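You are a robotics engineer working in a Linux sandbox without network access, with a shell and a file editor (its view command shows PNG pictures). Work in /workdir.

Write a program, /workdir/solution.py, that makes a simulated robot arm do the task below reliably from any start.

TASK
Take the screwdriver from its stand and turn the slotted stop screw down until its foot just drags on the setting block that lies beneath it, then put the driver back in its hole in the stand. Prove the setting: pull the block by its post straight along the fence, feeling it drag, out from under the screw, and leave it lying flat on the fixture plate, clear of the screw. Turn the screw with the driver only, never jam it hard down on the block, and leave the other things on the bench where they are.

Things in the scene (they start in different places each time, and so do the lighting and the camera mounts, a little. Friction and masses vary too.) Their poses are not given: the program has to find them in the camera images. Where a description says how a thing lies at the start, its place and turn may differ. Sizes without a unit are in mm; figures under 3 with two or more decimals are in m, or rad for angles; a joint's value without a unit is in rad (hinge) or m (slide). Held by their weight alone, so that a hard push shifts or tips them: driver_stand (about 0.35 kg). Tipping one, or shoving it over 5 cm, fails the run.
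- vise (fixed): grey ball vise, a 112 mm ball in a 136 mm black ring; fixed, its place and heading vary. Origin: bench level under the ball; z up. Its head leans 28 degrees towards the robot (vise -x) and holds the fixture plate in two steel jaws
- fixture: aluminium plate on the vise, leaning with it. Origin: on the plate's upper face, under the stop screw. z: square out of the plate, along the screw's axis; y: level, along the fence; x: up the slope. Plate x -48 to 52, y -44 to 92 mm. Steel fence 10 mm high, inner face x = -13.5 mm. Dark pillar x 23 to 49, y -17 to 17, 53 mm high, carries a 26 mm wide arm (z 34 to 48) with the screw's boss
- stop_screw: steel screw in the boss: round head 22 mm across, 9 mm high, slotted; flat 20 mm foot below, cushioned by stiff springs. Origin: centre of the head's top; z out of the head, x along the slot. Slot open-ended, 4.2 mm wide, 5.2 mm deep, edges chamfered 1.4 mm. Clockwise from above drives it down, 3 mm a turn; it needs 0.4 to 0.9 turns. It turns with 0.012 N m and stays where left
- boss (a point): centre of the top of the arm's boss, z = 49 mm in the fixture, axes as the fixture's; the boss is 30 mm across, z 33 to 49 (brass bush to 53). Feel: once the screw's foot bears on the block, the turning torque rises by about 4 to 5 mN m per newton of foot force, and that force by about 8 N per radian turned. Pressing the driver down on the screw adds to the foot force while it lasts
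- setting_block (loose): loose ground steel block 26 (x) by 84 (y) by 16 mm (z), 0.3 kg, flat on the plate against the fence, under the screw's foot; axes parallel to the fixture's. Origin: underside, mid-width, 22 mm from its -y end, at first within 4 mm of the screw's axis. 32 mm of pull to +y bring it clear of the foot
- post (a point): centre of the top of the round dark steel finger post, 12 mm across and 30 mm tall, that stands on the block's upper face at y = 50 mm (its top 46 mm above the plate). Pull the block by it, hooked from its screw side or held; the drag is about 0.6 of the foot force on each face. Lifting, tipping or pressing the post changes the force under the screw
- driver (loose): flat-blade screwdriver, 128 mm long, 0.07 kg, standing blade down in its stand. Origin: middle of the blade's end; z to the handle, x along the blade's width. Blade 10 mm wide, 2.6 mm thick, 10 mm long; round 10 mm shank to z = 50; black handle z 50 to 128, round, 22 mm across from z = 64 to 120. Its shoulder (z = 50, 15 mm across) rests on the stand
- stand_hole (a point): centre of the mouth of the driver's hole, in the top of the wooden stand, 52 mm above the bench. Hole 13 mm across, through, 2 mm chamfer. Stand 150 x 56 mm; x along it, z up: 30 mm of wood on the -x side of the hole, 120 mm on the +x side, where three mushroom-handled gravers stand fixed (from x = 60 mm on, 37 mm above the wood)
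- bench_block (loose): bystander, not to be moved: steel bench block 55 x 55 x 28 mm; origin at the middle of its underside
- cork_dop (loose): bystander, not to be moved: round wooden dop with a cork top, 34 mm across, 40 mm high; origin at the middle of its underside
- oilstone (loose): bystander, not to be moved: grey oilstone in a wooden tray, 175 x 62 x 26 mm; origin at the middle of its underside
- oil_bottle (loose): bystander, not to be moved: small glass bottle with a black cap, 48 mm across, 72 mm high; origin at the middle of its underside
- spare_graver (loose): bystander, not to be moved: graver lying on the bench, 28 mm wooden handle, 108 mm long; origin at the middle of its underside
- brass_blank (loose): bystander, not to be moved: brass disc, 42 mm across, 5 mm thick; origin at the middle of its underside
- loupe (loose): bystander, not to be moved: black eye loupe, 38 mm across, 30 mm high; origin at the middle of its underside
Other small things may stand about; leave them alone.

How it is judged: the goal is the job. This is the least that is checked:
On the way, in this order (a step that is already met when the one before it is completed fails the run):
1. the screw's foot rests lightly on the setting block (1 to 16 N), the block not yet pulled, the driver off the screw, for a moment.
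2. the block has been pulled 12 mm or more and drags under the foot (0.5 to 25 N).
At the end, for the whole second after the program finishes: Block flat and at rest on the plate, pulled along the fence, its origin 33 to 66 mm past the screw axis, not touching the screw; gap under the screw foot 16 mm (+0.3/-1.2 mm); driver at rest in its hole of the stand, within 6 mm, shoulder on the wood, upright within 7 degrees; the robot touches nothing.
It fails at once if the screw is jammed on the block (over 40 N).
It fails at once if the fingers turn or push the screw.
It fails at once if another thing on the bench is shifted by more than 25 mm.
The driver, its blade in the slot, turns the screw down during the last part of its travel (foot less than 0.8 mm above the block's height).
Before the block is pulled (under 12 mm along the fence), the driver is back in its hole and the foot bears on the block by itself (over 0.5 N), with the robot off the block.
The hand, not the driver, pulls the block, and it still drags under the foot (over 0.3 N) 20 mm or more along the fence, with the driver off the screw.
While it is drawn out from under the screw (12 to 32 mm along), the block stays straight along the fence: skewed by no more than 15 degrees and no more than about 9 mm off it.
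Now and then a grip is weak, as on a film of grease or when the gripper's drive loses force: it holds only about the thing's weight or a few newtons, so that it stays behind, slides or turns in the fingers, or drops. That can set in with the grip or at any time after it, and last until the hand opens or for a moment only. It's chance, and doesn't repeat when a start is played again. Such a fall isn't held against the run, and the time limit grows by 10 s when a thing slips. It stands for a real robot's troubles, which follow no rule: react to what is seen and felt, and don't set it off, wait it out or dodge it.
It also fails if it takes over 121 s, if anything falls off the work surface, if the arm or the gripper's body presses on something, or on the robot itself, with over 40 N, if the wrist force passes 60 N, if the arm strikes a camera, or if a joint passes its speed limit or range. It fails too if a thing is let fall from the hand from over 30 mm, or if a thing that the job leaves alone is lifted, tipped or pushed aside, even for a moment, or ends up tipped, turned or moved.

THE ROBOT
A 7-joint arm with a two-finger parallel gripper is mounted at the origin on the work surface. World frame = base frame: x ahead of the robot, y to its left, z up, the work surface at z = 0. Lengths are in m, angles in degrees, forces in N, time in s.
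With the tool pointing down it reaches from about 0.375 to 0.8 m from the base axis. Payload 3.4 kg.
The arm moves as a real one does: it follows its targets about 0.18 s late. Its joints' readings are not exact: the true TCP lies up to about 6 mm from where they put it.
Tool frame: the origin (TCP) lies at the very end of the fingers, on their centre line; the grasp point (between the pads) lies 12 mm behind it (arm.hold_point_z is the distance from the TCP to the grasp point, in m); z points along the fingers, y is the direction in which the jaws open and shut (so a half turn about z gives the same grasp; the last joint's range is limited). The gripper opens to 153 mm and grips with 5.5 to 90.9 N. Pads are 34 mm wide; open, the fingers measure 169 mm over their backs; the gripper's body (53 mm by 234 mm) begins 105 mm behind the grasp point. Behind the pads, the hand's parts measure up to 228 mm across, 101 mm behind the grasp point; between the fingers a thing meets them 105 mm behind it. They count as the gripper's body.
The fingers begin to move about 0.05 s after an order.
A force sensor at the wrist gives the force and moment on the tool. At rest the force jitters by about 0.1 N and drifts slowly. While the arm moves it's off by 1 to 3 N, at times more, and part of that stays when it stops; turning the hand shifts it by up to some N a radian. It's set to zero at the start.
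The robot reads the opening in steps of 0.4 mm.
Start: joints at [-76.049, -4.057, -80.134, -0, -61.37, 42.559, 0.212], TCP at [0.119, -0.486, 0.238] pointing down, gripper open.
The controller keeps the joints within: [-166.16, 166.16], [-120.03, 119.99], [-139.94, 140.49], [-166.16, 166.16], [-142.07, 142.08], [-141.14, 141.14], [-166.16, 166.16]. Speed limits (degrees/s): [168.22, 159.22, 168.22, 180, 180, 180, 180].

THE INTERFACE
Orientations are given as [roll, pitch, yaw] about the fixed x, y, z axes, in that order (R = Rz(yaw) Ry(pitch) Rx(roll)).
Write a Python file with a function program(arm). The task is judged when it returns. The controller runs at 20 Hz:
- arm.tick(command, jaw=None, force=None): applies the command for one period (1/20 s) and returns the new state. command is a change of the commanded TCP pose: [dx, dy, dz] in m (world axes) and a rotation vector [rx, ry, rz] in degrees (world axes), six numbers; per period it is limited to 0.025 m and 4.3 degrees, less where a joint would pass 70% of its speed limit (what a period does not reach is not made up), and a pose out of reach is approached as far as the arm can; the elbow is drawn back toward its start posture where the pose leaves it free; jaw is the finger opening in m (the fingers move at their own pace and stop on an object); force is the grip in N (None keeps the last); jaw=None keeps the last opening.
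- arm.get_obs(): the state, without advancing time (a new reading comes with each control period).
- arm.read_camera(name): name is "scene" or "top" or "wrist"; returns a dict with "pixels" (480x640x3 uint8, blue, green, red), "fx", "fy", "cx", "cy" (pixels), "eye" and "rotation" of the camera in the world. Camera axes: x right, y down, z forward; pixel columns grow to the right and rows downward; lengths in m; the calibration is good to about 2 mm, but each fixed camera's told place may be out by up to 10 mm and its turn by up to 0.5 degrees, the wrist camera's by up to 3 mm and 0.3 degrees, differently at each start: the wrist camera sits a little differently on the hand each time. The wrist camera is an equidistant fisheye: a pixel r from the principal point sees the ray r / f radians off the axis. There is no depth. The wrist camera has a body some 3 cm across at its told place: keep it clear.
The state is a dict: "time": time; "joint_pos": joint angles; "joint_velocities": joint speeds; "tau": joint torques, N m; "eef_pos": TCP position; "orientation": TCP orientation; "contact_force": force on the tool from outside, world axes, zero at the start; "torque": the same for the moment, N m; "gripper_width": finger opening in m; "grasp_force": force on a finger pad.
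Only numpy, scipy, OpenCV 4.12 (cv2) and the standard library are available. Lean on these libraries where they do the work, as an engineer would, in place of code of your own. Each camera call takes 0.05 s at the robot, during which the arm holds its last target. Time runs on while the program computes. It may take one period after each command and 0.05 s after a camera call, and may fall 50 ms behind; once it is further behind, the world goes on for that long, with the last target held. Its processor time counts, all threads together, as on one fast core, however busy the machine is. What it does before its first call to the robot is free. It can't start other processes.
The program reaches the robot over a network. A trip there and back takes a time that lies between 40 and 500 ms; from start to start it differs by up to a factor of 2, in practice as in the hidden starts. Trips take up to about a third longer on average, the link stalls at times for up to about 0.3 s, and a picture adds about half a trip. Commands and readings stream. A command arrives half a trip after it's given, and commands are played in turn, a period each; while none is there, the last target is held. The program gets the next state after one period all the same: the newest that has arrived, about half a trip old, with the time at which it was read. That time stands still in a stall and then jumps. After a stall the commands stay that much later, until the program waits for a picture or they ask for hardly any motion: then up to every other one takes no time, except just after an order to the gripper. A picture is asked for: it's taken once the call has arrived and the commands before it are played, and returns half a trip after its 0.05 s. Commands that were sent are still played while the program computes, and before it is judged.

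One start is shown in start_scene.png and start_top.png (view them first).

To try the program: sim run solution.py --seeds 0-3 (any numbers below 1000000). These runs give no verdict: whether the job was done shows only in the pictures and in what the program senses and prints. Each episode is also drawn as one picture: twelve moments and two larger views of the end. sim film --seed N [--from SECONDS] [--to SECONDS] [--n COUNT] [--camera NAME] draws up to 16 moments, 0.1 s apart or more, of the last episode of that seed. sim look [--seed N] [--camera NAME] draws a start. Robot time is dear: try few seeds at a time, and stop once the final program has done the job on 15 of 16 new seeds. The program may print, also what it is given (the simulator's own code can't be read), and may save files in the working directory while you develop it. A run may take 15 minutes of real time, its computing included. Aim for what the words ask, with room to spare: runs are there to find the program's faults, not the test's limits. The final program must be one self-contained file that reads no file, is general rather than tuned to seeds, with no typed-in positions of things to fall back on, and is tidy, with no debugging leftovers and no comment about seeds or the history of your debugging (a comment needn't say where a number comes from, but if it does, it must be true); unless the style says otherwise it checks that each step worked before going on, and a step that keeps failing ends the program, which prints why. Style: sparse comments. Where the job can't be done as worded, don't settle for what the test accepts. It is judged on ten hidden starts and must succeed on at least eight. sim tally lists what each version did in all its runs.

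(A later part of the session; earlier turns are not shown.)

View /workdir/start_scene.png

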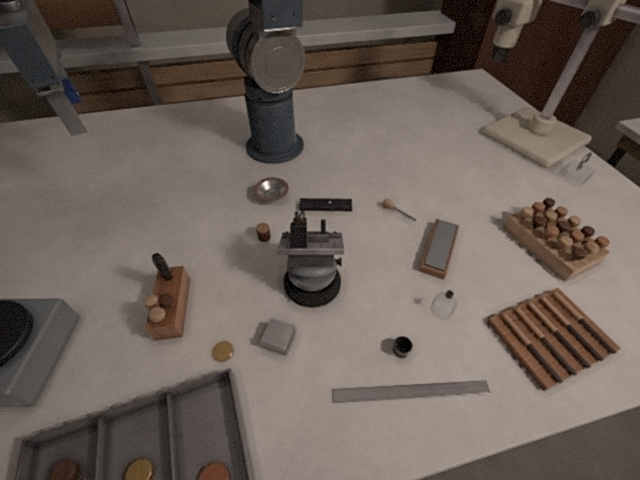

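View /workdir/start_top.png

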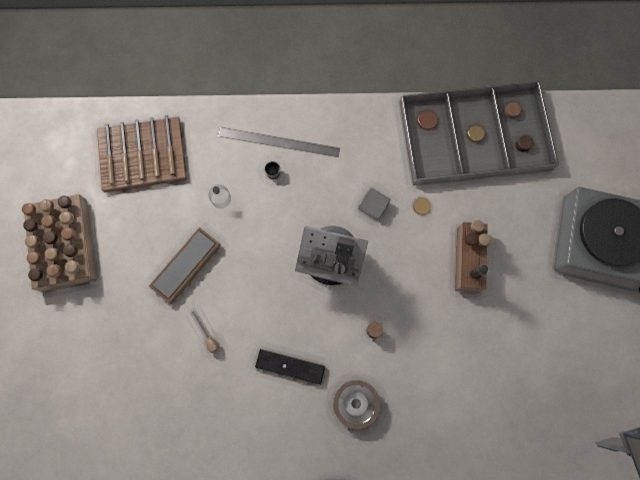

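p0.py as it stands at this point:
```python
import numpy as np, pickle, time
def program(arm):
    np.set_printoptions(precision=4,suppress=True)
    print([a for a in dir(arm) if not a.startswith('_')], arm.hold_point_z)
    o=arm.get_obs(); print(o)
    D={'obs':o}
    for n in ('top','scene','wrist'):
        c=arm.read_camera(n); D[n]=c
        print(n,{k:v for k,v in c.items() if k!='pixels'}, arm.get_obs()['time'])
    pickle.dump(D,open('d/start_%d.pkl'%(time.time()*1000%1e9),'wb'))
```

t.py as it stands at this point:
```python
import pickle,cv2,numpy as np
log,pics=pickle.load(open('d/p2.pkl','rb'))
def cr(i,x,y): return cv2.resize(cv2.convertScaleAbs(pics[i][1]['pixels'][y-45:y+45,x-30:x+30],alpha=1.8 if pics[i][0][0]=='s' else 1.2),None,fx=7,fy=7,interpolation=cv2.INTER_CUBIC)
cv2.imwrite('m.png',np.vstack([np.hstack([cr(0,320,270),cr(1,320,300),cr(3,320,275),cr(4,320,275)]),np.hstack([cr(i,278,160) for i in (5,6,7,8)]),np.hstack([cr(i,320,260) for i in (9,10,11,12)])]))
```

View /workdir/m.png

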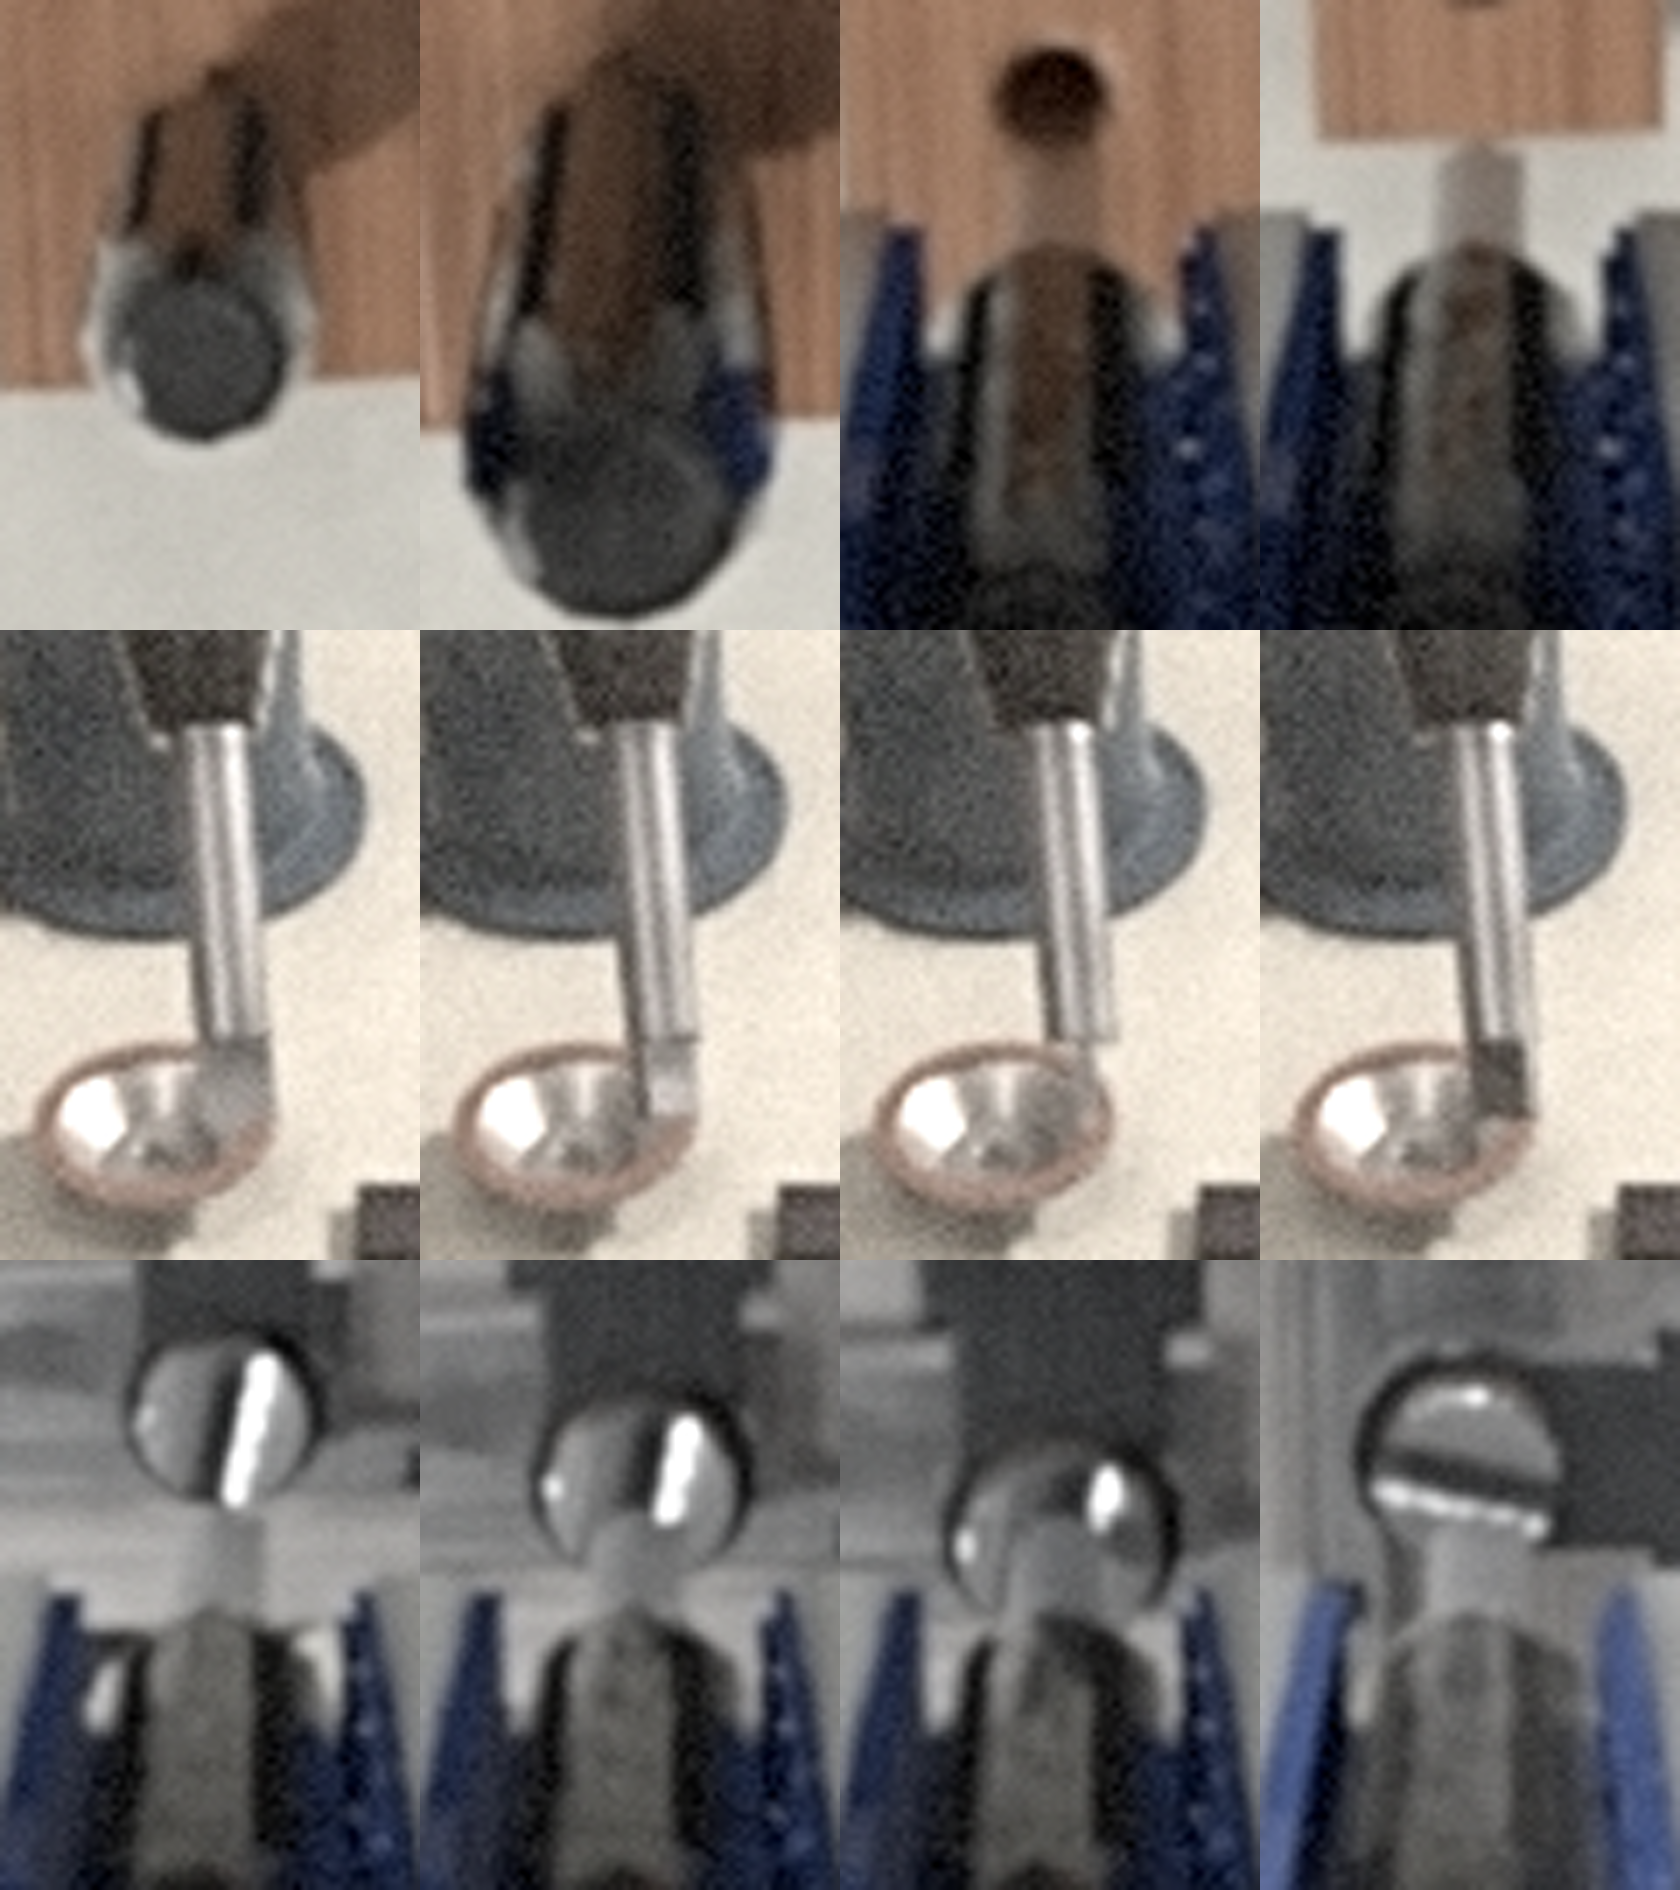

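```bash
cd /workdir; cat > p0.py <<'E'
import pickle, glob
def program(arm):
    D={n:arm.read_camera(n) for n in ('top','scene')}
    print(arm.get_obs()['time'],D['scene']['eye'].round(3),D['scene']['rotation'].round(1),round(D['scene']['fx']),D['top']['eye'].round(3))
    pickle.dump(D,open('d/s_%.4f.pkl'%D['top']['fx'],'wb'))
E
sim run p0.py --seeds 0-15 | grep -v -e peaks -e printed; python3 -c "
import pickle,glob,cv2,numpy as np
I=[pickle.load(open(f,'rb')) for f in sorted(glob.glob('d/s_*'))]
for n in ('top','scene'):
  J=[cv2.resize(i[n]['pixels'],None,fx=.75,fy=.75,interpolation=3) for i in I]
  cv2.imwrite(n+'.png',np.vstack([np.hstack(J[i:i+4]) for i in range(0,16,4)]))"
```

View /workdir/top.png

View /workdir/scene.png

```text
seed 0: ran (1.96 s)
    0.5667 [ 1.025 -0.113  0.689] [-140.2   -0.4   73.5] 340 [0.33  0.015 1.238]
seed 1: ran (1.92 s)
    0.5333 [ 1.03  -0.136  0.648] [-137.9   -0.4   70.3] 340 [0.307 0.026 1.257]
seed 2: ran (2.18 s)
    0.7583 [ 1.043 -0.102  0.669] [-139.7    0.7   74.8] 340 [0.321 0.041 1.268]
seed 3: ran (2.13 s)
    0.7083 [ 1.044 -0.118  0.672] [-139.8    0.3   73.5] 340 [0.335 0.025 1.266]
seed 4: ran (2.02 s)
    0.6167 [ 1.04  -0.095  0.675] [-137.5    0.6   73.6] 340 [0.31  0.014 1.256]
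seed 5: ran (1.86 s)
    0.4833 [ 1.034 -0.124  0.674] [-139.7   -0.6   73. ] 340 [0.32  0.036 1.246]
seed 6: ran (2.0 s)
    0.6 [ 1.028 -0.117  0.681] [-139.6   -0.3   71.6] 340 [0.346 0.011 1.251]
seed 7: ran (1.95 s)
    0.5583 [ 1.016 -0.125  0.648] [-139.1    1.    71. ] 340 [0.305 0.015 1.241]
seed 8: ran (1.97 s)
    0.5833 [ 1.06  -0.112  0.647] [-136.     0.8   75.1] 340 [0.34  0.032 1.257]
seed 9: ran (1.95 s)
    0.5583 [ 1.03  -0.104  0.659] [-138.5   -0.5   73. ] 340 [0.322 0.027 1.263]
seed 10: ran (2.28 s)
    0.8333 [ 1.029 -0.105  0.672] [-141.2   -0.4   72. ] 340 [0.347 0.015 1.266]
seed 11: ran (1.92 s)
    0.5333 [ 1.019 -0.096  0.671] [-1.396e+02  1.000e-01  7.550e+01] 340 [0.314 0.017 1.268]
seed 12: ran (2.02 s)
    0.6167 [ 1.03  -0.104  0.681] [-140.3   -0.5   76. ] 340 [0.326 0.034 1.249]
seed 13: ran (1.97 s)
    0.575 [ 1.048 -0.11   0.675] [-137.5    0.5   73.4] 340 [0.345 0.024 1.266]
seed 14: ran (2.27 s)
    0.825 [ 1.043 -0.12   0.665] [-139.2   -1.2   72.9] 340 [0.34  0.029 1.256]
seed 15: ran (2.02 s)
    0.6167 [ 1.026 -0.137  0.656] [-138.6   -1.3   70.4] 340 [0.319 0.029 1.265]
16 run
Traceback (most recent call last):
  File "<string>", line 6, in <module>
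    cv2.imwrite(n+'.png',np.vstack([np.hstack(J[i:i+4]) for i in range(0,16,4)]))
                                    ~~~~~~~~~^^^^^^^^^^
ValueError: need at least one array to concatenate
```

```text
The path /workdir/top.png does not exist. Please provide a valid path.
```

```text
The path /workdir/scene.png does not exist. Please provide a valid path.
```

```bash
cd /workdir; rm d/s_*; sed -i "s/%D\['top'\]\['fx'\]/%(D['top']['eye'][0]*1000)/" p0.py; sim run p0.py --seeds 0-15 | tail -1; python3 -c "
import pickle,glob,cv2,numpy as np
I=[pickle.load(open(f,'rb')) for f in sorted(glob.glob('d/s_*'))]
for n in ('top','scene'):
  J=[cv2.resize(i[n]['pixels'],None,fx=.75,fy=.75,interpolation=3) for i in I]
  cv2.imwrite(n+'.png',np.vstack([np.hstack(J[i:i+4]) for i in range(0,16,4)]))"
```

View /workdir/top.png

View /workdir/scene.png

```text
16 run
```

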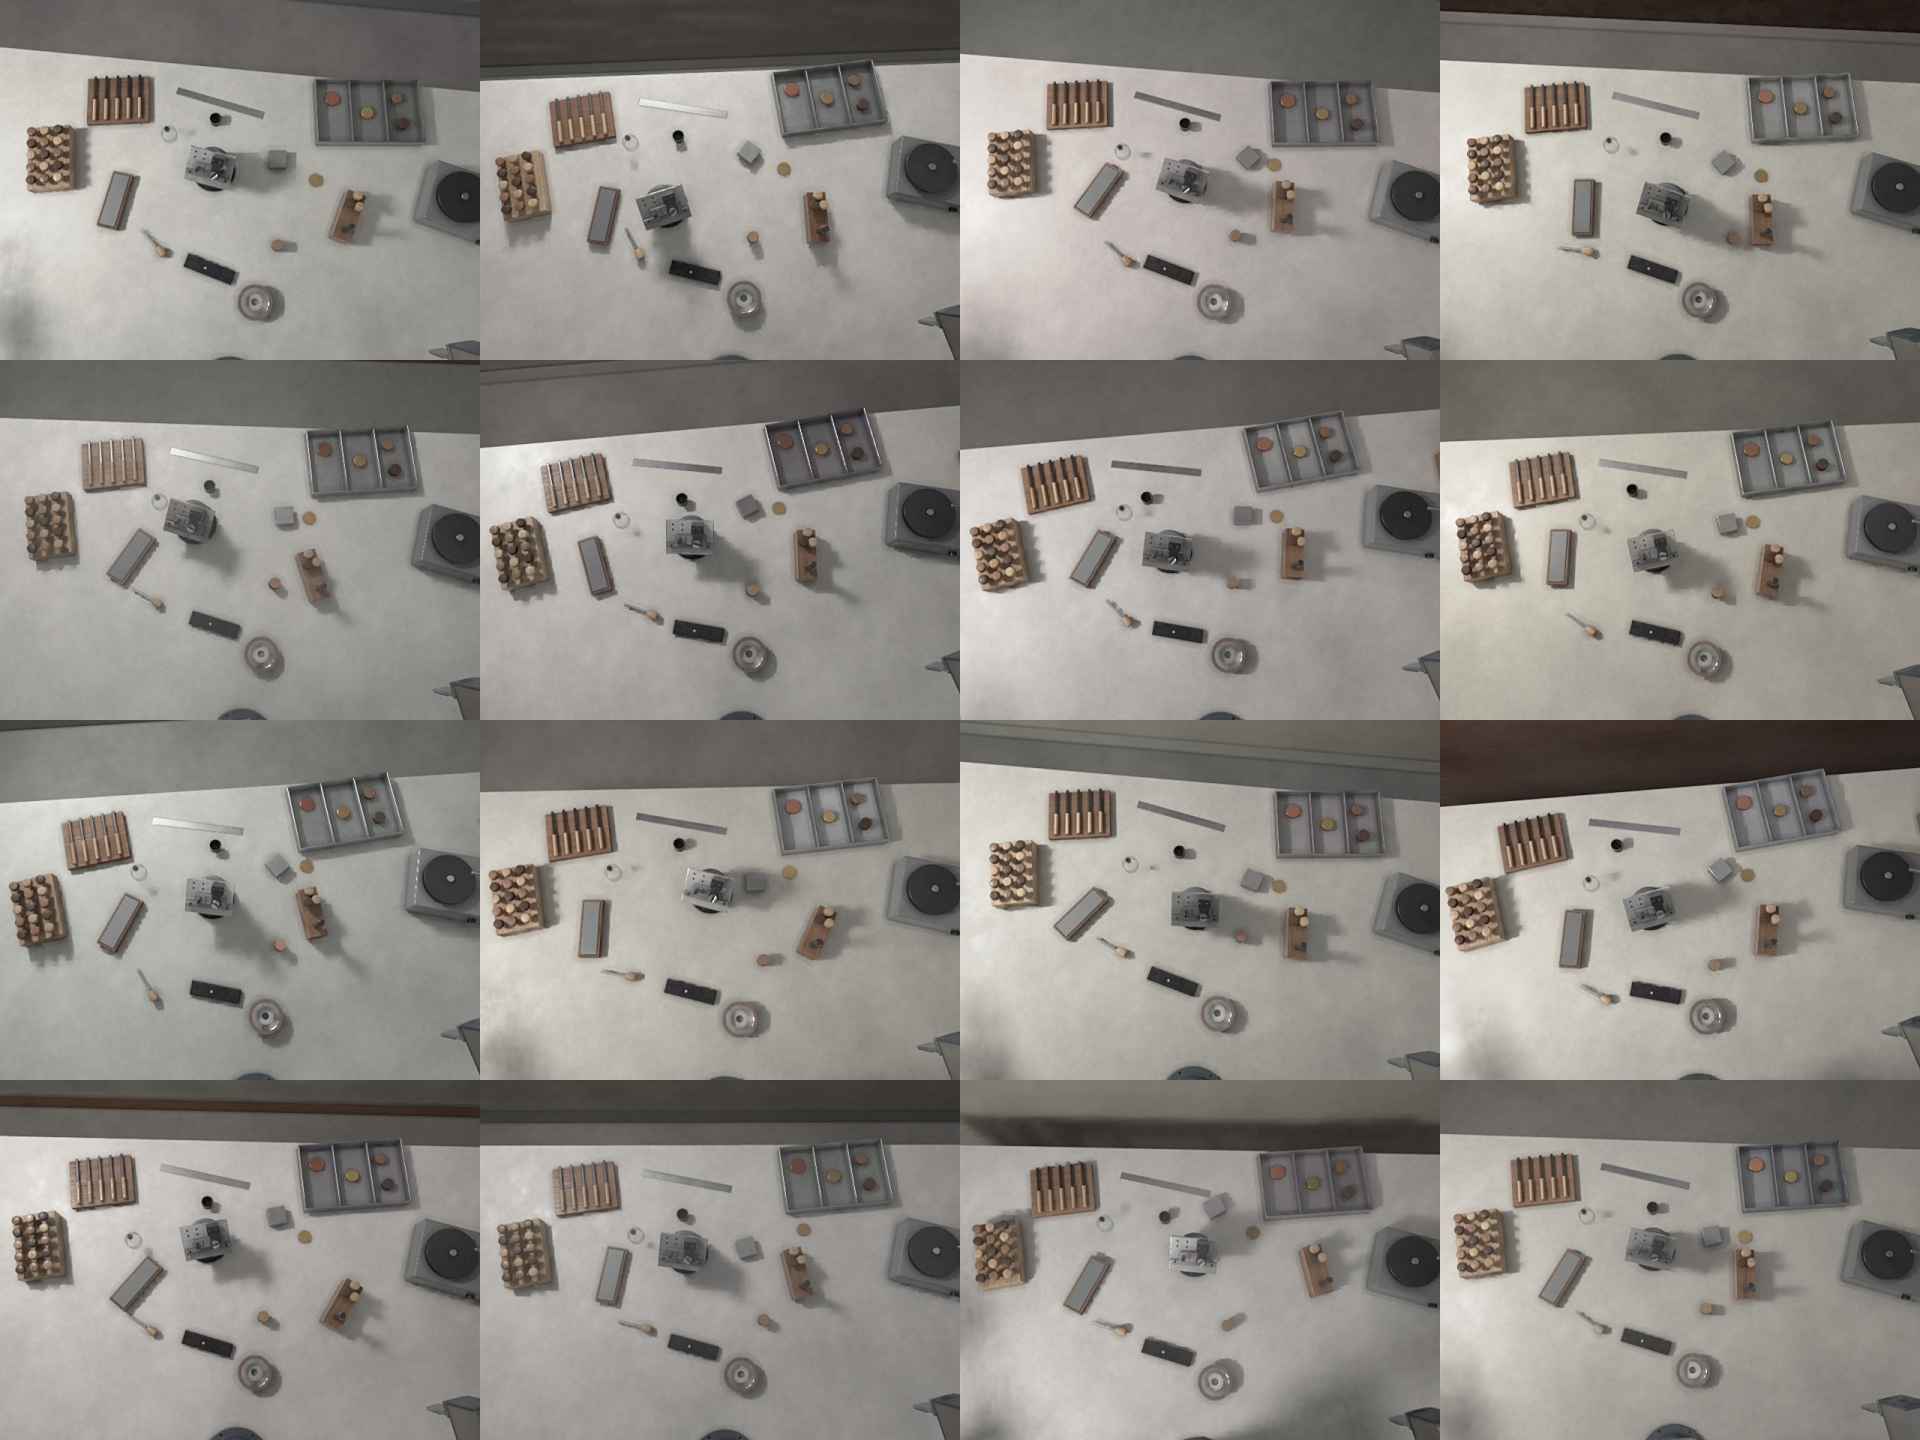

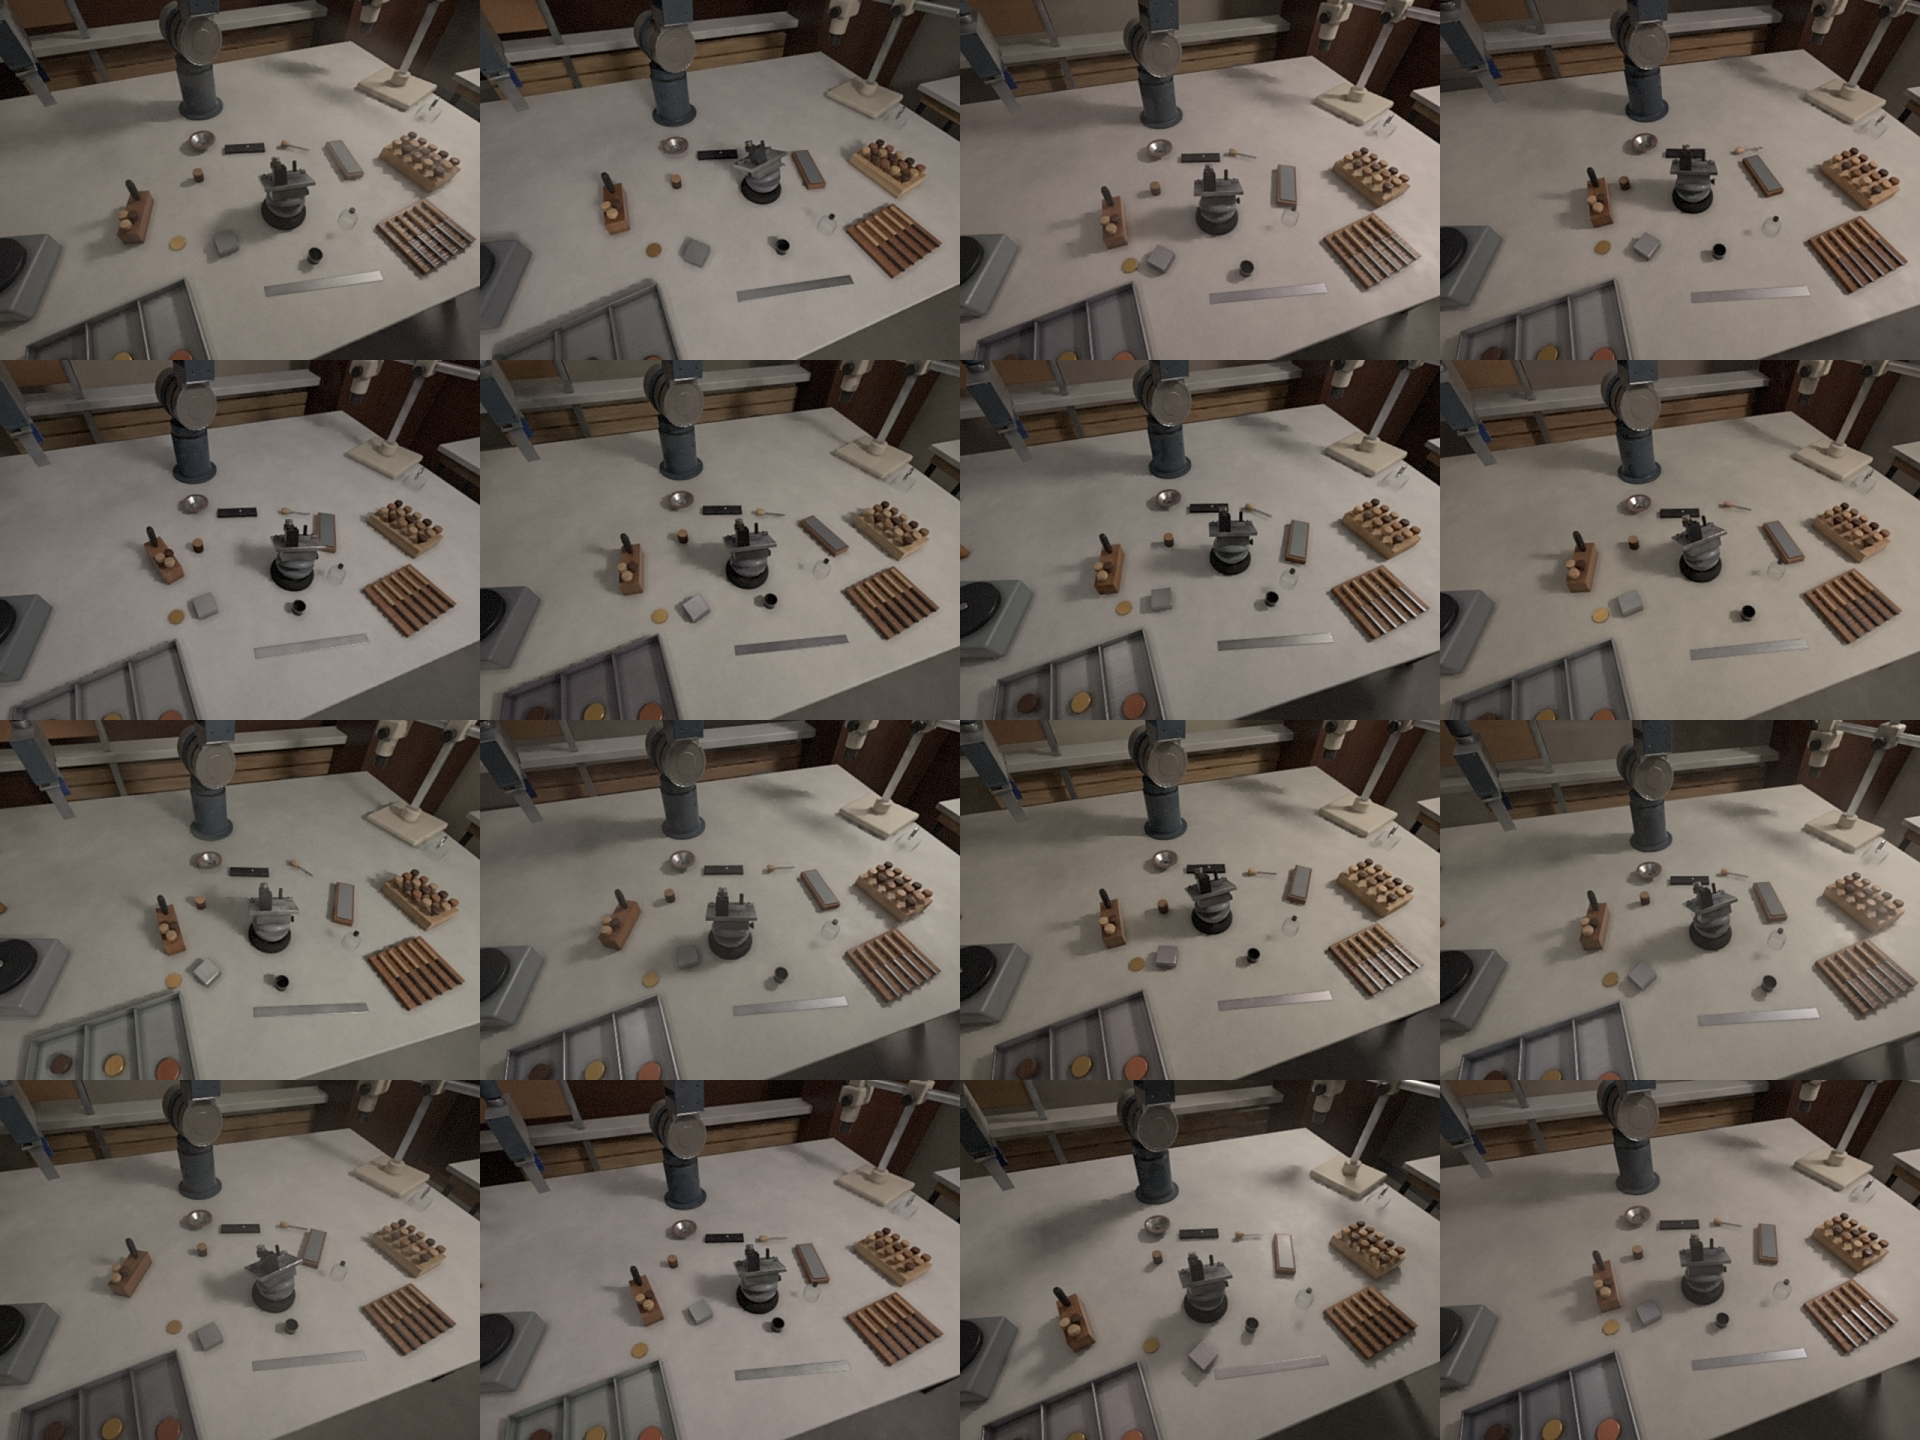

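```bash
cd /workdir; cat > vis.py <<'E'
"""Set the stop screw with the driver, put the driver back and draw the setting block out.

Lengths are in mm and angles in degrees throughout; metres appear only at the robot's interface.
"""
import cv2
import numpy as np
from numpy.lib.stride_tricks import sliding_window_view
from scipy.ndimage import gaussian_filter1d, maximum_filter
from scipy.optimize import least_squares
from scipy.spatial.transform import Rotation
from scipy.special import ndtr

cv2.setNumThreads(1)

X, Y, Z = np.eye(3)
LEAN = 28.0
PLATE_HEIGHT = 127.0
HEAD_TOP = 57.0
STAND_HEIGHT = 52.0


class Failure(Exception):
    """A step did not work."""


# ---------------------------------------------------------------- geometry

def euler(roll, pitch, yaw):
    return Rotation.from_euler("xyz", [roll, pitch, yaw], degrees=True).as_matrix()


def rotation(vector):
    return cv2.Rodrigues(np.radians(np.asarray(vector, float)))[0]


def rotvec(matrix):
    return Rotation.from_matrix(matrix).as_rotvec(degrees=True)


def unit(v):
    return v / np.linalg.norm(v, axis=-1, keepdims=True)


def wrap(angle, period=360.0):
    return (angle + period / 2) % period - period / 2


class Pose:
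    def __init__(self, p, R):
        self.p, self.R = np.array(p, float), R

    def __call__(self, local):
        return np.asarray(local, float) @ self.R.T + self.p

    def local(self, world):
        return (world - self.p) @ self.R

    def shifted(self, offset):
        return Pose(self.p + offset, self.R)

    def nudged(self, step):
        """Moved by a shift and a rotation vector, both in its own axes."""
        return Pose(self(step[:3]), self.R @ rotation(step[3:]))


# ---------------------------------------------------------------- pictures and edge models

class View:
    def __init__(self, shot, fisheye):
        self.pixels = shot["pixels"].astype(np.float32)
        self.focal = np.array([shot["fx"], shot["fy"]])
        self.centre = np.array([shot["cx"], shot["cy"]])
        self.told = self.pose = Pose(np.asarray(shot["eye"]) * 1e3, euler(*shot["rotation"]))
        self.fisheye = fisheye

    @property
    def grey(self):
        return cv2.cvtColor(self.pixels, cv2.COLOR_BGR2GRAY)

    @property
    def wood(self):
        """Red less blue, with the bench taken as neutral."""
        blue, _, red = cv2.split(self.pixels)
        return red - blue * np.median((red[:360:8, ::8] + 1) / (blue[:360:8, ::8] + 1))

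    def project(self, points):
        q = self.pose.local(points)
        if not self.fisheye:
            return self.centre + self.focal * q[..., :2] / q[..., 2:]
        r = np.hypot(q[..., :1], q[..., 1:2]) + 1e-9
        return self.centre + self.focal * q[..., :2] * np.arctan2(r, q[..., 2:]) / r

    def ray(self, pixel):
        xy = (np.asarray(pixel, float) - self.centre) / self.focal
        if self.fisheye:
            r = np.linalg.norm(xy) + 1e-9
            xy = xy * np.tan(r) / r
        return self.pose.R @ unit(np.r_[xy, 1.0])

    def on_plane(self, pixel, point, normal):
        ray = self.ray(pixel)
        return self.pose.p + ray * ((point - self.pose.p) @ normal) / (ray @ normal)

    def sample(self, image, grid):
        return lookup(image, self.project(grid))


def lookup(image, pixels):
    return cv2.remap(image, pixels.astype(np.float32), None, cv2.INTER_CUBIC, borderMode=cv2.BORDER_REPLICATE)


def gradient(image, blur=0.8):
    smooth = cv2.GaussianBlur(image.astype(np.float32), (0, 0), blur)
    return np.dstack([cv2.Sobel(smooth, cv2.CV_32F, dx, 1 - dx, scale=0.125) for dx in (1, 0)])


# An edge model has a row per point: place, direction along the edge, and polarity
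# (+1: brighter to the right of that direction as seen from above, -1: darker, 0: either).

def line(a, b, polarity, spacing=3.0):
    a, b = np.array(a, float), np.array(b, float)
    count = int(np.linalg.norm(b - a) / spacing) + 1
    points = a + np.outer((np.arange(count) + 0.5) / count, b - a)
    return np.c_[points, np.tile(unit(b - a), (count, 1)), np.full(count, polarity)]


def circle(centre, radius, polarity, count=12):
    t = np.linspace(0, 2 * np.pi, count, endpoint=False)
    return np.c_[centre + radius * np.c_[np.cos(t), np.sin(t), 0 * t],
                 -np.sin(t), np.cos(t), 0 * t, np.full(count, polarity)]


def outline(corners, z, polarity):
    return np.vstack([line((*a, z), (*b, z), polarity) for a, b in zip(corners, corners[1:])])


def box_silhouette(eye, xs, ys, zs, polarity):
    """The sides of a box: the lower edge of those that face the eye, the upper edge of the rest."""
    corners = np.array([(xs[0], ys[0]), (xs[1], ys[0]), (xs[1], ys[1]), (xs[0], ys[1])], float)
    rows = []
    for a, b in zip(corners, np.roll(corners, -1, axis=0)):
        facing = (eye[:2] - a) @ [b[1] - a[1], a[0] - b[0]] > 0
        rows.append(outline([a, b], zs[0] if facing else zs[1], polarity))
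    return np.vstack(rows)


def project_edges(view, pose, edges):
    pixels = view.project(pose(edges[:, :3]))
    along = unit(view.project(pose(edges[:, :3] + 0.5 * edges[:, 3:6])) - pixels)
    return pixels, np.c_[-along[:, 1], along[:, 0]]


def search(view, grad, model, poses, reach, soft):
    """Best of the poses, each slid up to `reach` pixels over the picture: (score, pose)."""
    pad, size = reach + 1, 2 * reach + 1
    field = grad / np.sqrt(np.sum(grad ** 2, axis=2, keepdims=True) + soft ** 2)
    windows = sliding_window_view(np.pad(field, ((pad, pad), (pad, pad), (0, 0))), (size, size), (0, 1))
    best = (-np.inf, None)
    for pose in poses:
        edges = model(pose.local(view.pose.p))
        pixels, normals = project_edges(view, pose, edges)
        u, v = np.clip(np.rint(pixels), 0, np.array(grad.shape[1::-1]) - 1).astype(int).T + 1
        across = np.einsum("nchw,nc->nhw", windows[v, u], normals.astype(np.float32))
        signed = edges[:, 6] != 0
        scores = (np.tensordot(edges[signed, 6], across[signed], 1) + np.abs(across[~signed]).sum(0)) / len(edges)
        row, col = np.unravel_index(scores.argmax(), scores.shape)
        if scores[row, col] > best[0]:
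            pixel = view.project(pose.p) + [col - reach, row - reach]
            best = (scores[row, col], Pose(view.on_plane(pixel, pose.p, Z), pose.R))
    return best


def match_edges(view, grad, pose, edges, reach):
    """The strongest edge across each model point: (rows found, pixels, normals, weights)."""
    pixels, normals = project_edges(view, pose, edges)
    steps = np.arange(-reach, reach + 0.01, 0.25)
    across = np.einsum("nsc,nc->ns", lookup(grad, pixels[:, None] + steps[:, None] * normals[:, None]), normals)
    across = np.where(edges[:, 6:] == 0, np.abs(across), across * edges[:, 6:])
    peak, strength = across.argmax(1), across.max(1)
    found = (peak > 0) & (peak < len(steps) - 1) & (strength > 2.5)
    pixels = pixels + steps[peak, None] * normals
    return found, pixels[found], normals[found], np.minimum(strength[found] / 10, 1)


def refine(views, grads, model, pose, sigmas, mount, mount_sigmas, reaches=(4, 2.5, 1.5)):
    """Fit an object's pose and the wrist camera's mounting error to the edges in the views.

    Returns the pose, the mounting error and the share of the model that was found."""
    spread = np.r_[sigmas, mount_sigmas]

    def place(x):
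        for view in views:
            view.pose = view.told.nudged(mount + x[6:] * spread[6:])
        return pose.nudged(x[:6] * spread[:6])

    def residuals(x, matches):
        now = place(x)
        errors = [np.sum((view.project(now(points)) - pixels) * normals, axis=1) * weights
                  for view, (points, pixels, normals, weights) in zip(views, matches)]
        errors = np.concatenate(errors) / 0.5
        return np.r_[np.sign(errors) * np.sqrt(np.log1p(errors ** 2)), 2 * x]

    x = np.zeros(12)
    for reach in reaches:
        now, matches, shares = place(x), [], []
        for view, grad in zip(views, grads):
            edges = model(now.local(view.pose.p))
            found, *match = match_edges(view, grad, now, edges, reach)
            matches.append((edges[found, :3], *match))
            shares.append(found.mean())
        x = least_squares(residuals, x, args=(matches,), method="lm", ftol=1e-3, max_nfev=130).x
    return place(x), mount + x[6:] * spread[6:], min(shares)
E
cat > t.py <<'E'
from vis import *
import pickle,time
np.set_printoptions(precision=2,suppress=True,linewidth=200)
log,pics=pickle.load(open('d/p1.pkl','rb'))
H=[(39.5,70),(39.5,44),(24.5,70),(24.5,44)]
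def model(eye):
    return np.vstack([box_silhouette(eye,(-48,52),(-44,92),(0,0),0)]+[circle((*h,0),2.2,1) for h in H]+[outline([(5,-13),(23,-13)],48,1),outline([(23,13),(5,13)],48,1)])
F=Pose([575.7,18.7,180],euler(0,-28,-17.2));F=F.shifted(-57*F.R[:,2])
V=[View(pics[i][1],True) for i in (3,4,5,6,7,9,10)];G=[gradient(v.grey) for v in V]
t=time.time();F,m,s=refine(V,G,model,F,[10,10,10,1,1,5],np.zeros(6),[2,2,2,.2,.2,.2],(6,4,2.5,1.5));print(time.time()-t,F.p,Rotation.from_matrix(F.R).as_euler('xyz',degrees=True),m,s)
out=[]
x,y=np.meshgrid(np.arange(-55,60,.2),np.arange(100,-50,-.2))
for z in (0,10,16,48,53,58):
    I=np.mean([v.sample(v.pixels,F(np.dstack([x,y,x*0+z]))) for v in V[:5]],0).clip(0,255).astype(np.uint8)
    for k in range(-50,100,10):
        for j in range(-50,60,10): cv2.circle(I,(int((j+55)*5),int((100-k)*5)),1,(0,0,255),-1)
    cv2.circle(I,(275,500),55,(0,255,0));cv2.putText(I,str(z),(5,20),0,.7,(0,0,255));out.append(I)
cv2.imwrite('m.png',np.vstack([np.hstack(out[:3]),np.hstack(out[3:])]))
pickle.dump((F,m),open('d/F.pkl','wb'))
E
python3 t.py
```

View /workdir/m.png

```text
0.09171581268310547 [603.32  10.61 126.56] [  0.24 -29.16 -16.89] [-2.01  0.08 -0.14  0.18  0.21  0.09] 0.7297297297297297
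```

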